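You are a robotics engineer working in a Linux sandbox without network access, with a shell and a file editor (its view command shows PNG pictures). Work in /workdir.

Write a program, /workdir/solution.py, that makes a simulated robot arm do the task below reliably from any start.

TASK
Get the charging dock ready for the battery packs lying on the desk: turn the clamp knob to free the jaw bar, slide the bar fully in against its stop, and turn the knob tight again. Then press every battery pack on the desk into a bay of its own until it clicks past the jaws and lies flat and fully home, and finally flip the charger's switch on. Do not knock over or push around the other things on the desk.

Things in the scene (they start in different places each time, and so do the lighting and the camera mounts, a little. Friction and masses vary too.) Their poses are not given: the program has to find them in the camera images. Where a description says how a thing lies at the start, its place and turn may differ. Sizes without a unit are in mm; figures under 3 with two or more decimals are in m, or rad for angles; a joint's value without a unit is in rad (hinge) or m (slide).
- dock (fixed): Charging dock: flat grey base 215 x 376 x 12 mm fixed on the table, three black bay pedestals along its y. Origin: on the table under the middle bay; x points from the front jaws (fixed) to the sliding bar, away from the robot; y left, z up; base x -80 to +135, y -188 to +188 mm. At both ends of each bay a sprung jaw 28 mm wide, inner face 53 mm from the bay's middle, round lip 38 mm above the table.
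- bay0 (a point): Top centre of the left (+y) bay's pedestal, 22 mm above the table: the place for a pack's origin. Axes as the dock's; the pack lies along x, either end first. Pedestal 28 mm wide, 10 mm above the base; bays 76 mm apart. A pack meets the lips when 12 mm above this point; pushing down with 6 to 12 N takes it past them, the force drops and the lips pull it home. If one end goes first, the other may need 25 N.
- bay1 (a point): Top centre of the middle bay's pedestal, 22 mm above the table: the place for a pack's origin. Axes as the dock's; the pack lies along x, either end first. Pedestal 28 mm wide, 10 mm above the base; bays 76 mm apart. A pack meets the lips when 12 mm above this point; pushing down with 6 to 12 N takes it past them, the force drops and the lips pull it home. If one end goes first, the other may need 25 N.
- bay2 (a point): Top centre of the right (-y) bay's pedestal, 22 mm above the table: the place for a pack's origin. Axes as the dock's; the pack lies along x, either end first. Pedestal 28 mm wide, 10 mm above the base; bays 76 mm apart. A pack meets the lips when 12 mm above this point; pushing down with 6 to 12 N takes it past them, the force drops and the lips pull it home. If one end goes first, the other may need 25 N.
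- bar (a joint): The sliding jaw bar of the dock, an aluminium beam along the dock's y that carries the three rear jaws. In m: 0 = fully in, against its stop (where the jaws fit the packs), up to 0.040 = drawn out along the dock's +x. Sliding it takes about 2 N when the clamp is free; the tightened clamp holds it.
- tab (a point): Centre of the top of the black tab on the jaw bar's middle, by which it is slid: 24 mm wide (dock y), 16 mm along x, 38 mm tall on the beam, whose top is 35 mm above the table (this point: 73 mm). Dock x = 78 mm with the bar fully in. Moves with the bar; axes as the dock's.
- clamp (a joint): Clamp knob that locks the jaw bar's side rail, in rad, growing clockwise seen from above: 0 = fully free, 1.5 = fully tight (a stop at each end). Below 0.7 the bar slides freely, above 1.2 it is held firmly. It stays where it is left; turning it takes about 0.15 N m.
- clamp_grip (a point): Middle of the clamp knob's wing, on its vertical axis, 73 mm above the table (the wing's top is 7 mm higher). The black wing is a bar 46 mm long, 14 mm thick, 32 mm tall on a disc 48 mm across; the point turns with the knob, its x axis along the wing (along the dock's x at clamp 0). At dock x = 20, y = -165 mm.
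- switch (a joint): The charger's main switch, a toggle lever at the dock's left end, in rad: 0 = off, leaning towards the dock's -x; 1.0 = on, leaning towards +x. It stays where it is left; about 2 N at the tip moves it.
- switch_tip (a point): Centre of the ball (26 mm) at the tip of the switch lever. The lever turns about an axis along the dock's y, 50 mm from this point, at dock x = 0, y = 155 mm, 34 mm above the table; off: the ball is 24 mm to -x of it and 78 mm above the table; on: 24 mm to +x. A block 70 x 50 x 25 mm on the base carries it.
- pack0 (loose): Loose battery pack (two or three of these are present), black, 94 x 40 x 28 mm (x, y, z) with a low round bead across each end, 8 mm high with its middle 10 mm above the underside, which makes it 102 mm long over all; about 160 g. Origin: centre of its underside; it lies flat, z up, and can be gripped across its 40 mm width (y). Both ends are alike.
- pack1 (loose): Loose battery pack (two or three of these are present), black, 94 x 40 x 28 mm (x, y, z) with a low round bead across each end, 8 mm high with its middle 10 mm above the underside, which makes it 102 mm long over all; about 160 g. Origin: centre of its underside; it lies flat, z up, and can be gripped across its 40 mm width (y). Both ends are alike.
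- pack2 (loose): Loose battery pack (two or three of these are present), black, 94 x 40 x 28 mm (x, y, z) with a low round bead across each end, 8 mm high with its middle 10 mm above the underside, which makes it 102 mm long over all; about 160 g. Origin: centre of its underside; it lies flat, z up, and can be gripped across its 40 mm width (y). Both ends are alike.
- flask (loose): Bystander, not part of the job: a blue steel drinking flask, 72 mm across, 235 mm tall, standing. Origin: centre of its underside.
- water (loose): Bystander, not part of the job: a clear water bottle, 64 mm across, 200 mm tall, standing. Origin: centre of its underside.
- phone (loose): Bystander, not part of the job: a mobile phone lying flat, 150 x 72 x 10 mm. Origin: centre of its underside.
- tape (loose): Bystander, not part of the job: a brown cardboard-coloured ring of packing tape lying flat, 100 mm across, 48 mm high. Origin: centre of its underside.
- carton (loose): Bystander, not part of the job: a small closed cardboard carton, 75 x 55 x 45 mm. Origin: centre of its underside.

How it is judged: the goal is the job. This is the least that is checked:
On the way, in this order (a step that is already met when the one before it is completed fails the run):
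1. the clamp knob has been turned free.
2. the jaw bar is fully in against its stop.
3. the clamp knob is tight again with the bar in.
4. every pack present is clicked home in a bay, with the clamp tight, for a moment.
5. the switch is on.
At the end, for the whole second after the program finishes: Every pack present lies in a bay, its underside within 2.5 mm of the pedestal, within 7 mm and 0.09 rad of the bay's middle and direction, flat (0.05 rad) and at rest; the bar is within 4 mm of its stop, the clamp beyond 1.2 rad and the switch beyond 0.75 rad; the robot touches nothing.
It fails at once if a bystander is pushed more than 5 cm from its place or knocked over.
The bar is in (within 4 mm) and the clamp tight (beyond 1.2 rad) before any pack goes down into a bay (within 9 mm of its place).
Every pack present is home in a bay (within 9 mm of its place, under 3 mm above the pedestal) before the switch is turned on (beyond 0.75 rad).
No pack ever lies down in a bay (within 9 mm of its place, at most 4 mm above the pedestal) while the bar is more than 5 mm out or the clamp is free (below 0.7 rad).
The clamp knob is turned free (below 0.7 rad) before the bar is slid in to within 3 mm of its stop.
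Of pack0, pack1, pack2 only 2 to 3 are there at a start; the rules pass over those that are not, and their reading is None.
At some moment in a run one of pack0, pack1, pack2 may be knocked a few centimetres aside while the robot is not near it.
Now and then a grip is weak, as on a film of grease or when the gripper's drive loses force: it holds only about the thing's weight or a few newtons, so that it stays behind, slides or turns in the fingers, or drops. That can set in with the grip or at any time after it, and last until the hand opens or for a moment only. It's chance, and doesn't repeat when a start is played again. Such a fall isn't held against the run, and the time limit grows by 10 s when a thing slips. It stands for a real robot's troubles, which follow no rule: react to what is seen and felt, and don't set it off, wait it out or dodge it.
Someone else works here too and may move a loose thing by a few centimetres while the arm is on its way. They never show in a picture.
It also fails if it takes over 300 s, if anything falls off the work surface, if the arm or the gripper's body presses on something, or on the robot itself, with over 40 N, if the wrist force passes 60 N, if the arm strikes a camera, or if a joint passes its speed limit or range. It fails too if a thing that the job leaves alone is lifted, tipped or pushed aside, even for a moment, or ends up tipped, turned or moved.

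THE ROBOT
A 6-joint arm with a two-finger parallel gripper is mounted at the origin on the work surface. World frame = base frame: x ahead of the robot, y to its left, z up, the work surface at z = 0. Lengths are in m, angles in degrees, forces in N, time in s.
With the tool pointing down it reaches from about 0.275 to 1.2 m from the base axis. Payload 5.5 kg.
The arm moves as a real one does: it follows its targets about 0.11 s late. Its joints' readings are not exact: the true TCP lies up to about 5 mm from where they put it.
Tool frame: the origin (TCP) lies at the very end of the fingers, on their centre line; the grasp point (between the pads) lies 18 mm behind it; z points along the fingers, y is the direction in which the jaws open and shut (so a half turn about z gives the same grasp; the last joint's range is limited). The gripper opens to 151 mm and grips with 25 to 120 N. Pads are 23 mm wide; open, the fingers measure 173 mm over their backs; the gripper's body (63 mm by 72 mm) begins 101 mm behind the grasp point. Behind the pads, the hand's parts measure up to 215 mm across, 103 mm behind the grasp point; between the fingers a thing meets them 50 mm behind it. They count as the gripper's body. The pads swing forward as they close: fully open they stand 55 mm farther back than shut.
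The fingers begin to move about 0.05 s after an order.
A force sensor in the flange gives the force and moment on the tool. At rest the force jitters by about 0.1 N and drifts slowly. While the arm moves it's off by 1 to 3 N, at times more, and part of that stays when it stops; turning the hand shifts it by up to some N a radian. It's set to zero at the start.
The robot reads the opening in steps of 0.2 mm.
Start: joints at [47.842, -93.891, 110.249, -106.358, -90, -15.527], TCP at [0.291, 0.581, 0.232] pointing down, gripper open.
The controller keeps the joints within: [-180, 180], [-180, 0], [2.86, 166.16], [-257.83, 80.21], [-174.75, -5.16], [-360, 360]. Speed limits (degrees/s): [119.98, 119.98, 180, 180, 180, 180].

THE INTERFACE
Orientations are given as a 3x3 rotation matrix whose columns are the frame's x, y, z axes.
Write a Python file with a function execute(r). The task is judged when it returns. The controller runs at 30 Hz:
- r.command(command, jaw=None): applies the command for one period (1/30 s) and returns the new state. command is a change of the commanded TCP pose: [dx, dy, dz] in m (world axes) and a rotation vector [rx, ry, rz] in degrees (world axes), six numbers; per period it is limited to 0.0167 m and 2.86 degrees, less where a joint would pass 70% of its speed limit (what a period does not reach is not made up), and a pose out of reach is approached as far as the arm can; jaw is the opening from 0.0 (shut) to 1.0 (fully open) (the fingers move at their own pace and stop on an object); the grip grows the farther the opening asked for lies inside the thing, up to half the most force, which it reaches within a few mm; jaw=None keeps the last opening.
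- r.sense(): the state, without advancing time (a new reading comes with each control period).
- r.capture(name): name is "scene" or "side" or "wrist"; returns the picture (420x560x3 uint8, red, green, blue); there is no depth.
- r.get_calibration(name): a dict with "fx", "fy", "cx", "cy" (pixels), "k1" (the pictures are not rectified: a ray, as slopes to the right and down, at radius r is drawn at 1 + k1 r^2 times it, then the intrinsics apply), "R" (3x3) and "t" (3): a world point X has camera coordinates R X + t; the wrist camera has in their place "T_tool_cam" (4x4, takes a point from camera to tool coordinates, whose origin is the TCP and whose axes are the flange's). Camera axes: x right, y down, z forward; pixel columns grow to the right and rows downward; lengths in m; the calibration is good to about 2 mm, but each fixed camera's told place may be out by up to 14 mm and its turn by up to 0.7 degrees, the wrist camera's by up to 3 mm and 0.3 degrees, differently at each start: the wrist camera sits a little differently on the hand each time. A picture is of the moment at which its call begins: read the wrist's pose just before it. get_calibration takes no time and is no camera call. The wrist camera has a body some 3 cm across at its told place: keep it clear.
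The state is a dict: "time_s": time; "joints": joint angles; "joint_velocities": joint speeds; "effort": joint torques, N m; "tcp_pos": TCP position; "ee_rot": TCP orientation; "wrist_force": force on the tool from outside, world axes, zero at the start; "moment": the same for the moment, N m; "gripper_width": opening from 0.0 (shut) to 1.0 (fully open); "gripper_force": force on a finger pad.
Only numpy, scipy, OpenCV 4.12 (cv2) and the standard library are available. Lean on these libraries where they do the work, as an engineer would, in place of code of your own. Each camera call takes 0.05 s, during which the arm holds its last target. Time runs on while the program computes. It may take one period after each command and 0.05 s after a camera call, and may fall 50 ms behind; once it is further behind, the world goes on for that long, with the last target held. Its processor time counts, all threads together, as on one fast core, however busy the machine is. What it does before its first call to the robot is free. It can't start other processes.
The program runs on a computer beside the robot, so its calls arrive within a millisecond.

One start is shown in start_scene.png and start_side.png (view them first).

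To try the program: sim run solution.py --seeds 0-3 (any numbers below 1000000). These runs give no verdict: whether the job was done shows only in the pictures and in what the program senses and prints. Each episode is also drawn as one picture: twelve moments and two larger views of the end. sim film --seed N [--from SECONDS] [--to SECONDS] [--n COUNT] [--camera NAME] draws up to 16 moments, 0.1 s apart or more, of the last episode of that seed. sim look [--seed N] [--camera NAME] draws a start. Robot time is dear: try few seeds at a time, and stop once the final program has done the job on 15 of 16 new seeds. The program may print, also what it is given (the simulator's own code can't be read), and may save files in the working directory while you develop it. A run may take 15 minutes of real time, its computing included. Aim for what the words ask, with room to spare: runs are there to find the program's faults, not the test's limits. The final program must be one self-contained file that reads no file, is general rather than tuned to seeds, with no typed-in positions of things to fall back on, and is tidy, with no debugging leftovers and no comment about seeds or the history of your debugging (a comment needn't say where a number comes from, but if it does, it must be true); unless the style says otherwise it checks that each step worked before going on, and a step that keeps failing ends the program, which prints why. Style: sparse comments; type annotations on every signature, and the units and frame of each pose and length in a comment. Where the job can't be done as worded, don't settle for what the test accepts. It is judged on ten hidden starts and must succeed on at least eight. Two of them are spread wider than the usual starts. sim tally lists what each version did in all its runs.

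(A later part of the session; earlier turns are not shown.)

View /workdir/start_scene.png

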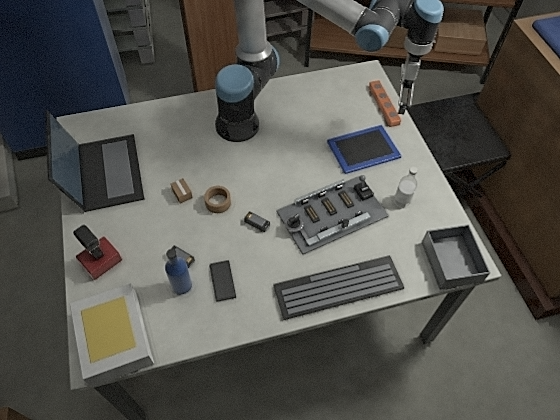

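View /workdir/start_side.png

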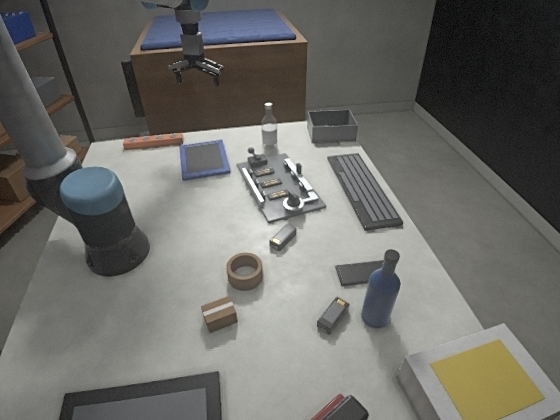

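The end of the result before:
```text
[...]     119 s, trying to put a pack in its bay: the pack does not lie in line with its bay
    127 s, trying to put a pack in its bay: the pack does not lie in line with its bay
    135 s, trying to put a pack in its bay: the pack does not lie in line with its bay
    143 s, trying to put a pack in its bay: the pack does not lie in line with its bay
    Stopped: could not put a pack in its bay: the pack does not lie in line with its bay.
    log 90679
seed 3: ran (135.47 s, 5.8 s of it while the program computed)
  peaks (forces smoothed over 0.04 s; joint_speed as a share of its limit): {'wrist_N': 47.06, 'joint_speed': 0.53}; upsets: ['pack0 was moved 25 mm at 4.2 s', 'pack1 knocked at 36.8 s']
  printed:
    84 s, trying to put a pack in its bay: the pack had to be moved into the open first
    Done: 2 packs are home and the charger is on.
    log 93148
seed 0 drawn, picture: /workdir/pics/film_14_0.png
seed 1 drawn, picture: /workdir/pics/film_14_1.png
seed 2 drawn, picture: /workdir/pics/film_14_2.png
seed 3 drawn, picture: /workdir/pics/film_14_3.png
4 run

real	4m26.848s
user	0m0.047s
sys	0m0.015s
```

```bash
cd /workdir; for k in 22496 59832 90679 93148; do echo == $k; awk '$1>42' data/$k.txt | grep -v -e 'obstacles' -e 'pick N' -e 'press_home' -e ' fit .*0\.[89][0-9]*\] cpu' | cut -c1-150; done
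```

```text
== 22496
  46.4 #13 find_packs [[459.5, -494.4, 0.0, -47.2, 0.0, 0.0], [622.7, -245.5, 0.0, 177.7, 0.0, 0.0], [519.2, -369.3, 0.0, -152.7, 0.0, 0.0]] cpu0.5
  46.4 #13 fit_flask [[668.0, -342.0, 0.0, 0.0, 0.0, 0.0], 0.124] cpu0.2
  50.1 #16 find_packs [[622.1, -246.0, 0.0, 177.6, 0.0, 0.0], [458.7, -494.9, 0.0, -47.3, 0.0, 0.0], [519.3, -369.2, 0.0, -152.5, 0.0, 0.0]] cpu1.0
  50.1 #16 fit_flask [[670.0, -338.0, 0.0, 0.0, 0.0, 0.0], 0.007] cpu0.2
  50.1 #16 plan_grasp ('G', [16.0, 0.0, 7.5, 180.0, 0.0, 180.0], 0.056, 0.016) cpu0.0
  55.4 #19 held_pack [16.4, 0.4, 7.5, -179.9, 0.0, -180.0] cpu0.0
  55.4 #19 plan_carry [[0.5922, -0.1588], 0.113] cpu0.0
  57.9 #20 held_pack [16.4, 0.6, 7.5, 179.9, 0.0, 180.0] cpu0.0
  59.1 #21 held_pack [16.4, 0.7, 7.5, 179.9, 0.0, 180.0] cpu0.0
  61.8 #21 feel [-16.4, -76.0, 29.9, 0.0, 0.0, 180.0] cpu0.1
  65.4 #22 feel None cpu0.0
  66.5 #22 feel [0.1, -76.0, 50.0, 0.0, -0.0, 180.0] cpu0.0
  71.2 #25 find_packs [[411.9, -490.1, 0.0, -47.9, 0.0, 0.0], [518.4, -369.5, 0.0, -152.5, 0.0, 0.0], [560.1, 4.3, 25.8, 168.3, 1.0, 6.4]] cpu0.9
  71.2 #25 fit_flask [[670.0, -342.0, 0.0, 0.0, 0.0, 0.0], 0.009] cpu0.2
  71.2 #25 plan_grasp ('G', [0.0, 0.0, 7.5, 0.0, 0.0, 180.0], 0.056, 0.016) cpu0.0
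  79.0 #28 held_pack [-0.2, 0.7, 7.5, 0.1, 0.0, -180.0] cpu0.1
  79.0 #28 plan_carry [[0.4278, -0.0626], 0.09] cpu0.0
  82.4 #29 held_pack [-0.2, 0.6, 7.5, -0.1, 0.0, 180.0] cpu0.0
  83.3 #30 held_pack [-0.2, 0.6, 7.5, -0.1, 0.0, 180.0] cpu0.0
  86.0 #30 feel [-0.1, -0.0, 30.0, 180.0, 0.0, -180.0] cpu0.1
  87.5 #31 fit [[572.8, 84.9, 28.0, 168.9, -6.9, -0.0], 0.684] cpu0.0
  89.4 #31 feel None cpu0.0
  90.5 #31 feel [0.1, -0.0, 50.0, -180.0, 0.0, -180.0] cpu0.0
  98.0 #34 find_packs [[410.9, -490.2, 0.0, -47.9, 0.0, 0.0]] cpu0.3
  98.0 #34 fit_flask [[670.0, -342.0, 0.0, 0.0, 0.0, 0.0], 0.001] cpu0.2
  98.0 #34 plan_grasp ('G', [0.0, 0.0, 7.5, 180.0, 0.0, 180.0], 0.056, 0.016) cpu0.0
 105.1 #37 held_pack [0.3, 0.5, 7.5, 180.0, 0.0, 180.0] cpu0.1
 105.1 #37 plan_carry [[0.4619, -0.0459], 0.083] cpu0.1
 106.3 #37 put_down None cpu0.0
 112.5 #40 find_packs [[410.7, -490.0, 0.0, -47.9, 0.0, 0.0]] cpu0.4
 112.5 #40 fit_flask [[676.0, -330.0, 0.0, 0.0, 0.0, 0.0], 0.051] cpu0.2
 112.5 #40 plan_grasp ('G', [0.0, 0.0, 7.5, 180.0, 0.0, 180.0], 0.056, 0.016) cpu0.0
 119.6 #43 held_pack [0.3, 0.5, 7.5, 180.0, 0.0, 180.0] cpu0.0
 119.6 #43 plan_carry [[0.462, -0.0457], 0.083] cpu0.1
 123.7 #44 held_pack [0.3, 0.5, 7.5, -180.0, 0.0, -180.0] cpu0.0
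 124.5 #45 held_pack [0.3, 0.5, 7.5, -180.0, 0.0, -180.0] cpu0.0
 127.2 #45 feel [0.1, 75.9, 29.9, -180.0, -0.0, -180.0] cpu0.1
 128.7 #46 fit [[587.8, 159.4, 28.0, -11.2, 6.9, 0.0], 0.784] cpu0.0
 130.6 #46 feel None cpu0.0
 131.7 #46 feel [0.0, 76.0, 50.0, -180.0, 0.0, -180.0] cpu0.0
 138.9 #49 find_packs [[575.7, 82.9, 20.8, 168.7, -0.4, 1.3], [560.8, 8.9, 20.7, 168.7, -0.7, 0.7], [590.4, 157.4, 20.4, -10.9, 0.9, -1.2]] cpu1.7
 146.1 #49 feel None cpu0.1
 147.7 #49 feel [-0.0, 155.0, 65.5, 0.0, 0.1, 180.0] cpu0.1
 148.4 #49 switch_on None cpu0.4
== 59832
  46.9 #13 find_packs [[469.8, -509.8, 0.0, 31.3, 0.0, 0.0], [418.6, -315.4, 0.0, 37.0, 0.0, 0.0], [618.6, -244.0, 0.0, -142.6, 0.0, 0.0]] cpu0.9
  46.9 #13 fit_flask [[708.0, -398.0, 0.0, 0.0, 0.0, 0.0], 0.183] cpu0.2
  51.0 #16 find_packs [[618.1, -242.3, 0.0, -142.2, 0.0, 0.0], [419.2, -316.8, 0.0, 37.1, 0.0, 0.0], [470.3, -509.3, 0.0, 31.0, 0.0, 0.0]] cpu2.2
  51.0 #16 fit_flask [[710.0, -398.0, 0.0, 0.0, 0.0, 0.0], 0.0] cpu0.2
  51.0 #16 plan_grasp ('G', [0.0, 0.0, 7.5, 180.0, 0.0, 180.0], 0.056, 0.016) cpu0.0
  57.0 #19 held_pack [0.5, 0.5, 7.5, 179.9, 0.0, 180.0] cpu0.0
  57.0 #19 plan_carry [[0.4688, -0.0995], 0.113] cpu0.0
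  59.9 #20 held_pack [0.5, 0.5, 7.5, 179.7, 0.0, 180.0] cpu0.0
  61.1 #21 held_pack [0.5, 0.5, 7.5, 179.8, 0.0, 180.0] cpu0.0
  63.8 #21 feel [-0.8, -75.9, 29.8, 0.0, 0.0, -180.0] cpu0.1
  67.3 #22 feel None cpu0.0
  68.4 #22 feel [0.1, -76.1, 50.0, 0.0, -0.0, 180.0] cpu0.0
  73.2 #25 find_packs [[417.9, -314.7, 0.0, 37.3, 0.0, 0.0], [470.2, -508.5, 0.0, 31.0, 0.0, 0.0], [557.3, 42.4, 24.9, -171.6, 1.8, 1.8]] cpu0.9
  73.2 #25 fit_flask [[716.0, -404.0, 0.0, 0.0, 0.0, 0.0], 0.039] cpu0.2
  73.2 #25 plan_grasp ('G', [0.0, 0.0, 7.5, 0.0, 0.0, 180.0], 0.056, 0.0135) cpu0.0
  78.8 #28 held_pack [0.2, 0.3, 7.5, -0.0, 0.0, 180.0] cpu0.0
  78.8 #28 plan_carry [[0.5219, 0.102], 0.087] cpu0.1
  82.3 #29 fit [[4.6, 0.2, 7.5, -0.2, 0.0, 180.0], 0.688] cpu0.0
  82.3 #29 held_pack [4.6, 0.2, 7.5, -0.2, 0.0, 180.0] cpu0.0
  84.9 #29 feel [-0.2, 0.0, 48.5, 0.0, 0.0, -180.0] cpu0.1
  85.2 #29 put_down None cpu0.1
  89.5 #32 find_packs [[558.1, 45.1, 20.4, -169.7, -0.2, -1.2], [543.6, 119.1, 32.4, 10.5, 2.0, 0.1]] cpu1.8
  95.2 #33 feel [0.1, -0.1, 61.3, -0.0, -0.0, 180.0] cpu0.0
  97.5 #33 feel [0.1, -0.1, 50.0, 0.0, -0.0, 180.0] cpu0.1
 102.9 #36 find_packs [[470.1, -509.3, 0.0, 31.1, 0.0, 0.0]] cpu0.4
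 102.9 #36 fit_flask [[712.0, -384.0, 0.0, 0.0, 0.0, 0.0], 0.064] cpu0.2
 102.9 #36 plan_grasp ('G', [0.0, 0.0, 7.5, 0.0, 0.0, 180.0], 0.048, 0.0056) cpu0.1
 108.2 #39 held_pack [0.2, 0.4, 7.5, -0.1, 0.0, 180.0] cpu0.0
 108.2 #39 plan_carry [[0.4611, -0.1979], 0.083] cpu0.1
 112.4 #40 held_pack [0.1, 0.7, 7.5, -0.4, 0.0, -180.0] cpu0.1
 113.1 #41 held_pack [0.1, 0.7, 7.5, -0.4, 0.0, 180.0] cpu0.1
 115.9 #41 feel [0.2, 75.9, 29.8, -0.0, -0.0, 180.0] cpu0.1
 119.3 #42 feel None cpu0.0
 120.4 #42 feel [0.1, 76.0, 50.0, 0.0, -0.0, 180.0] cpu0.0
 125.1 #45 find_packs [[531.6, 194.1, 20.0, 10.1, -0.4, -0.2], [558.1, 45.0, 20.3, -169.7, -0.4, -1.3], [544.8, 119.1, 20.7, 10.4, 0.9, -0.0]] cpu2.0
 132.2 #45 feel None cpu0.1
 134.0 #45 feel [1.1, 155.1, 65.5, 0.0, 0.1, 180.0] cpu0.1
 134.7 #45 switch_on None cpu0.3
== 90679
  46.5 #13 find_packs [[393.6, -336.7, 0.0, -137.2, 0.0, 0.0], [514.3, -181.1, 0.0, 100.1, 0.0, 0.0], [640.8, -155.5, 0.0, 107.9, 0.0, 0.0]] cpu0.5
  46.5 #13 fit_flask [[576.0, -442.0, 0.0, 0.0, 0.0, 0.0], 0.376] cpu0.2
  50.5 #16 find_packs [[513.5, -180.7, 0.0, 100.1, 0.0, 0.0], [639.4, -156.7, 0.0, 108.0, 0.0, 0.0], [393.1, -336.2, 0.0, -137.4, 0.0, 0.0]] cpu1.2
  50.5 #16 fit_flask [[574.0, -448.0, 0.0, 0.0, 0.0, 0.0], 0.007] cpu0.2
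  50.5 #16 plan_grasp ('G', [0.0, 0.0, 7.5, 180.0, 0.0, 180.0], 0.056, 0.016) cpu0.0
  56.9 #19 held_pack [0.2, 0.1, 7.5, -179.9, 0.0, 180.0] cpu0.0
  56.9 #19 plan_carry [[0.4836, -0.048], 0.113] cpu0.0
  60.2 #20 held_pack [0.5, -0.1, 7.5, -179.9, 0.0, 180.0] cpu0.0
  61.4 #21 held_pack [0.3, -0.1, 7.5, -180.0, 0.0, 180.0] cpu0.0
  64.0 #21 feel [-0.3, -76.0, 29.9, 0.0, 0.0, 180.0] cpu0.1
  65.5 #22 fit [[450.0, 85.5, 22.0, 170.1, -6.9, 0.0], 0.634] cpu0.0
  67.5 #22 feel None cpu0.0
  68.6 #22 feel [0.1, -76.0, 50.0, 0.0, -0.0, 180.0] cpu0.0
  73.1 #25 find_packs [[453.7, 86.5, 21.6, 171.8, -0.0, 0.7], [656.8, -165.0, 0.0, 108.1, 0.0, 0.0], [393.6, -336.2, 0.0, -137.4, 0.0, 0.0]] cpu0.9
  73.1 #25 fit_flask [[572.0, -446.0, 0.0, 0.0, 0.0, 0.0], 0.005] cpu0.2
  73.1 #25 plan_grasp ('G', [0.0, 0.0, 7.5, 180.0, 0.0, 180.0], 0.056, 0.016) cpu0.0
  79.1 #28 held_pack [0.2, 0.0, 7.5, -180.0, 0.0, 180.0] cpu0.0
  79.1 #28 plan_carry [[0.642, -0.0423], 0.106] cpu0.0
  82.1 #29 held_pack [0.5, -0.1, 7.5, 180.0, 0.0, 180.0] cpu0.0
  83.2 #30 held_pack [0.4, -0.1, 7.5, 180.0, 0.0, 180.0] cpu0.0
  85.9 #30 feel [-0.4, -0.1, 29.9, 0.0, 0.0, 180.0] cpu0.1
  87.4 #31 fit [[462.9, 160.3, 22.0, 170.1, -6.9, 0.0], 0.624] cpu0.0
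  89.3 #31 feel None cpu0.0
  90.4 #31 feel [0.1, 0.0, 50.0, 0.0, -0.0, 180.0] cpu0.0
  95.7 #34 find_packs [[392.3, -336.5, 0.0, -137.4, 0.0, 0.0]] cpu0.3
  95.7 #34 fit_flask [[574.0, -448.0, 0.0, 0.0, 0.0, 0.0], 0.013] cpu0.2
  95.7 #34 plan_grasp ('G', [0.0, 0.0, 7.5, 180.0, 0.0, 180.0], 0.056, 0.016) cpu0.0
 101.0 #37 held_pack [0.4, -0.2, 7.5, -179.9, 0.0, -180.0] cpu0.0
 101.0 #37 plan_carry [[0.636, -0.0111], 0.106] cpu0.0
 105.2 #38 held_pack [0.5, -0.2, 7.5, -179.8, 0.0, 180.0] cpu0.0
 106.3 #39 held_pack [0.6, -0.1, 7.5, -179.9, 0.0, 180.0] cpu0.0
 109.0 #39 feel [-0.5, 75.9, 30.0, 0.0, 0.0, 180.0] cpu0.1
 110.5 #40 fit [[475.8, 235.2, 22.0, 169.9, -6.9, 0.0], 0.587] cpu0.0
 114.8 #43 find_packs [[465.7, 158.8, 20.6, 169.9, -0.0, 1.0], [478.8, 233.7, 20.4, 169.8, -0.1, 0.6], [453.2, 85.6, 20.8, 171.7, 0.0, 1.2]] cpu2.0
 118.8 #44 fit [[475.8, 235.2, 22.0, 170.0, -6.9, 0.0], 0.585] cpu0.0
 123.1 #47 find_packs [[465.7, 158.8, 20.6, 169.9, 0.0, 1.0], [478.8, 233.7, 20.4, 169.8, -0.1, 0.7], [452.4, 85.8, 19.9, 171.9, -0.6, 1.3]] cpu1.4
 126.8 #48 fit [[475.8, 235.2, 22.0, 170.0, -6.9, 0.0], 0.586] cpu0.0
 131.1 #51 find_packs [[465.7, 158.8, 20.6, 169.9, -0.0, 1.0], [478.8, 233.7, 20.4, 169.8, -0.1, 0.6], [453.2, 85.6, 20.9, 171.8, 0.0, 1.2]] cpu1.8
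 135.0 #52 fit [[475.8, 235.2, 22.0, 170.0, -6.9, 0.0], 0.587] cpu0.0
 139.2 #55 find_packs [[465.7, 158.8, 20.6, 169.9, -0.0, 1.0], [478.9, 233.7, 20.4, 169.8, 0.0, 0.6], [453.2, 85.6, 20.9, 171.7, 0.0, 1.2]] cpu1.4
 142.9 #56 fit [[475.8, 235.2, 22.0, 170.0, -6.9, 0.0], 0.586] cpu0.0
== 93148
  42.1 #10 feel [98.1, -0.0, 52.3, -0.0, -0.1, -180.0] cpu0.0
  47.7 #13 find_packs [[447.6, -57.8, 0.0, -68.8, 0.0, 0.0], [450.6, -278.4, 0.0, -107.8, 0.0, 0.0]] cpu0.9
  47.7 #13 fit_flask [[672.0, -358.0, 0.0, 0.0, 0.0, 0.0], 0.107] cpu0.2
  52.6 #16 fit [[589.1, 372.3, 0.0, -90.3, 0.0, 0.0], 0.687] cpu0.0
  52.6 #16 find_packs [[449.6, -279.6, 0.0, -107.5, 0.0, 0.0], [445.9, -58.0, 0.0, -68.4, 0.0, 0.0]] cpu0.8
  52.6 #16 fit_flask [[672.0, -326.0, 0.0, 0.0, 0.0, 0.0], 0.082] cpu0.2
  52.6 #16 plan_grasp ('G', [0.0, 0.0, 7.5, 0.0, 0.0, 180.0], 0.056, 0.016) cpu0.0
  58.5 #19 held_pack [0.3, 0.4, 7.5, 0.7, 0.0, 180.0] cpu0.1
  58.5 #19 plan_carry [[0.5632, 0.0864], 0.079] cpu0.0
  61.8 #20 fit [[0.5, 0.1, 7.5, 0.3, 0.0, 180.0], 0.791] cpu0.0
  61.8 #20 held_pack [0.5, 0.1, 7.5, 0.3, 0.0, 180.0] cpu0.0
  62.4 #21 fit [[0.5, 0.1, 7.5, 0.3, 0.0, 180.0], 0.79] cpu0.0
  62.4 #21 held_pack [0.5, 0.1, 7.5, 0.3, 0.0, 180.0] cpu0.0
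  65.2 #21 feel [-0.4, -76.0, 29.9, 0.0, 0.0, -180.0] cpu0.1
  66.7 #22 fit [[603.0, 71.2, 28.0, 1.4, -6.9, 0.0], 0.667] cpu0.0
  68.6 #22 feel None cpu0.0
  69.7 #22 feel [0.1, -76.1, 50.0, 0.0, -0.0, 180.0] cpu0.0
  74.6 #25 find_packs [[450.0, -278.9, 0.0, -107.6, 0.0, 0.0], [597.0, 86.0, 0.0, 1.1, 0.0, 0.0]] cpu0.8
  74.6 #25 fit_flask [[672.0, -360.0, 0.0, 0.0, 0.0, 0.0], 0.002] cpu0.2
  74.6 #25 plan_grasp ('G', [-16.0, 0.0, 7.5, 180.0, 0.0, 180.0], 0.056, 0.0005) cpu0.0
  74.6 #25 plan_grasp ('G', [0.0, 7.0, -14.4, 90.0, 0.0, 180.0], 0.112, 0.0159) cpu0.2
  74.6 #25 plan_free_spot [480.3, -261.4, 0.0, -107.6, 0.0, 0.0] cpu0.1
  80.3 #27 plan_carry [[0.4653, -0.2704], 0.081] cpu0.0
  83.8 #27 feel [-121.1, -407.1, -13.7, -19.2, -0.0, 180.0] cpu0.0
  84.1 #27 put_down None cpu0.1
  84.1 #27 move_into_the_open None cpu0.5
  88.7 #30 fit [[592.8, 85.3, -0.0, 1.4, 0.0, 0.0], 0.531] cpu0.0
  88.7 #30 find_packs [[480.0, -261.3, 0.0, -107.7, 0.0, 0.0]] cpu0.9
  88.7 #30 fit_flask [[672.0, -358.0, 0.0, 0.0, 0.0, 0.0], 0.0] cpu0.2
  88.7 #30 plan_grasp ('G', [0.0, 0.0, 7.5, 180.0, 0.0, 180.0], 0.056, 0.0096) cpu0.0
  94.7 #33 held_pack [0.4, 0.1, 7.5, -179.9, 0.0, 180.0] cpu0.0
  94.7 #33 plan_carry [[0.4986, -0.0174], 0.083] cpu0.0
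  98.2 #34 fit [[0.4, 0.1, 7.5, -179.9, 0.0, -180.0], 0.789] cpu0.0
  98.2 #34 held_pack [0.4, 0.1, 7.5, -179.9, 0.0, -180.0] cpu0.0
  98.9 #35 fit [[0.4, 0.2, 7.5, -179.9, 0.0, -180.0], 0.781] cpu0.0
  98.9 #35 held_pack [0.4, 0.2, 7.5, -179.9, 0.0, -180.0] cpu0.0
 101.7 #35 feel [-0.1, -0.0, 29.9, 0.0, -0.0, 180.0] cpu0.1
 103.2 #36 fit [[601.5, 147.0, 28.1, -178.4, 6.9, -0.0], 0.69] cpu0.0
 105.1 #36 feel None cpu0.0
 106.2 #36 feel [0.1, -0.0, 50.0, 0.0, -0.0, 180.0] cpu0.0
 109.1 #37 fit [[587.9, 80.6, 0.0, 1.4, 0.0, 0.0], 0.565] cpu0.1
 109.1 #37 fit [[587.9, 80.6, 0.0, 1.4, 0.0, 0.0], 0.565] cpu0.1
 109.1 #37 fit [[587.4, 159.4, 0.0, -178.6, 0.0, 0.0], 0.745] cpu0.0
 109.1 #37 fit [[587.4, 159.4, 0.0, -178.6, 0.0, 0.0], 0.745] cpu0.0
 109.1 #37 find_packs [] cpu0.4
 111.0 #38 find_packs [] cpu0.1
 112.5 #39 find_packs [] cpu0.1
 114.2 #40 find_packs [[596.5, 158.6, 0.0, -178.6, 0.0, 0.0]] cpu0.1
 116.1 #41 find_packs [[596.8, 145.1, 0.0, -178.3, 0.0, 0.0]] cpu0.1
 117.6 #42 fit [[587.7, 145.7, 0.0, -178.6, 0.0, 0.0], 0.714] cpu0.0
 117.6 #42 fit [[587.7, 145.7, 0.0, -178.6, 0.0, 0.0], 0.714] cpu0.0
 117.6 #42 fit [[588.4, 67.0, 0.0, 1.3, 0.0, 0.0], 0.63] cpu0.0
 117.6 #42 fit [[588.4, 67.0, 0.0, 1.3, 0.0, 0.0], 0.63] cpu0.0
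 117.6 #42 find_packs [] cpu0.3
 119.5 #43 fit [[588.0, 132.7, 0.0, -178.6, 0.0, 0.0], 0.641] cpu0.0
 119.5 #43 fit [[588.0, 132.7, 0.0, -178.6, 0.0, 0.0], 0.641] cpu0.0
 119.5 #43 find_packs [] cpu0.2
 121.1 #44 find_packs [] cpu0.1
 124.9 #47 fit [[672.1, -69.4, 0.0, 93.5, 0.0, 0.0], 0.645] cpu0.1
 124.9 #47 find_packs [[597.9, 70.5, 20.9, 1.3, 0.8, -0.5], [595.8, 146.8, 20.3, -178.5, -0.3, -0.5]] cpu1.1
 131.6 #47 feel None cpu0.1
 133.2 #47 feel [-0.3, 155.0, 65.5, 0.0, 0.1, 180.0] cpu0.1
 133.9 #47 switch_on None cpu0.3
```

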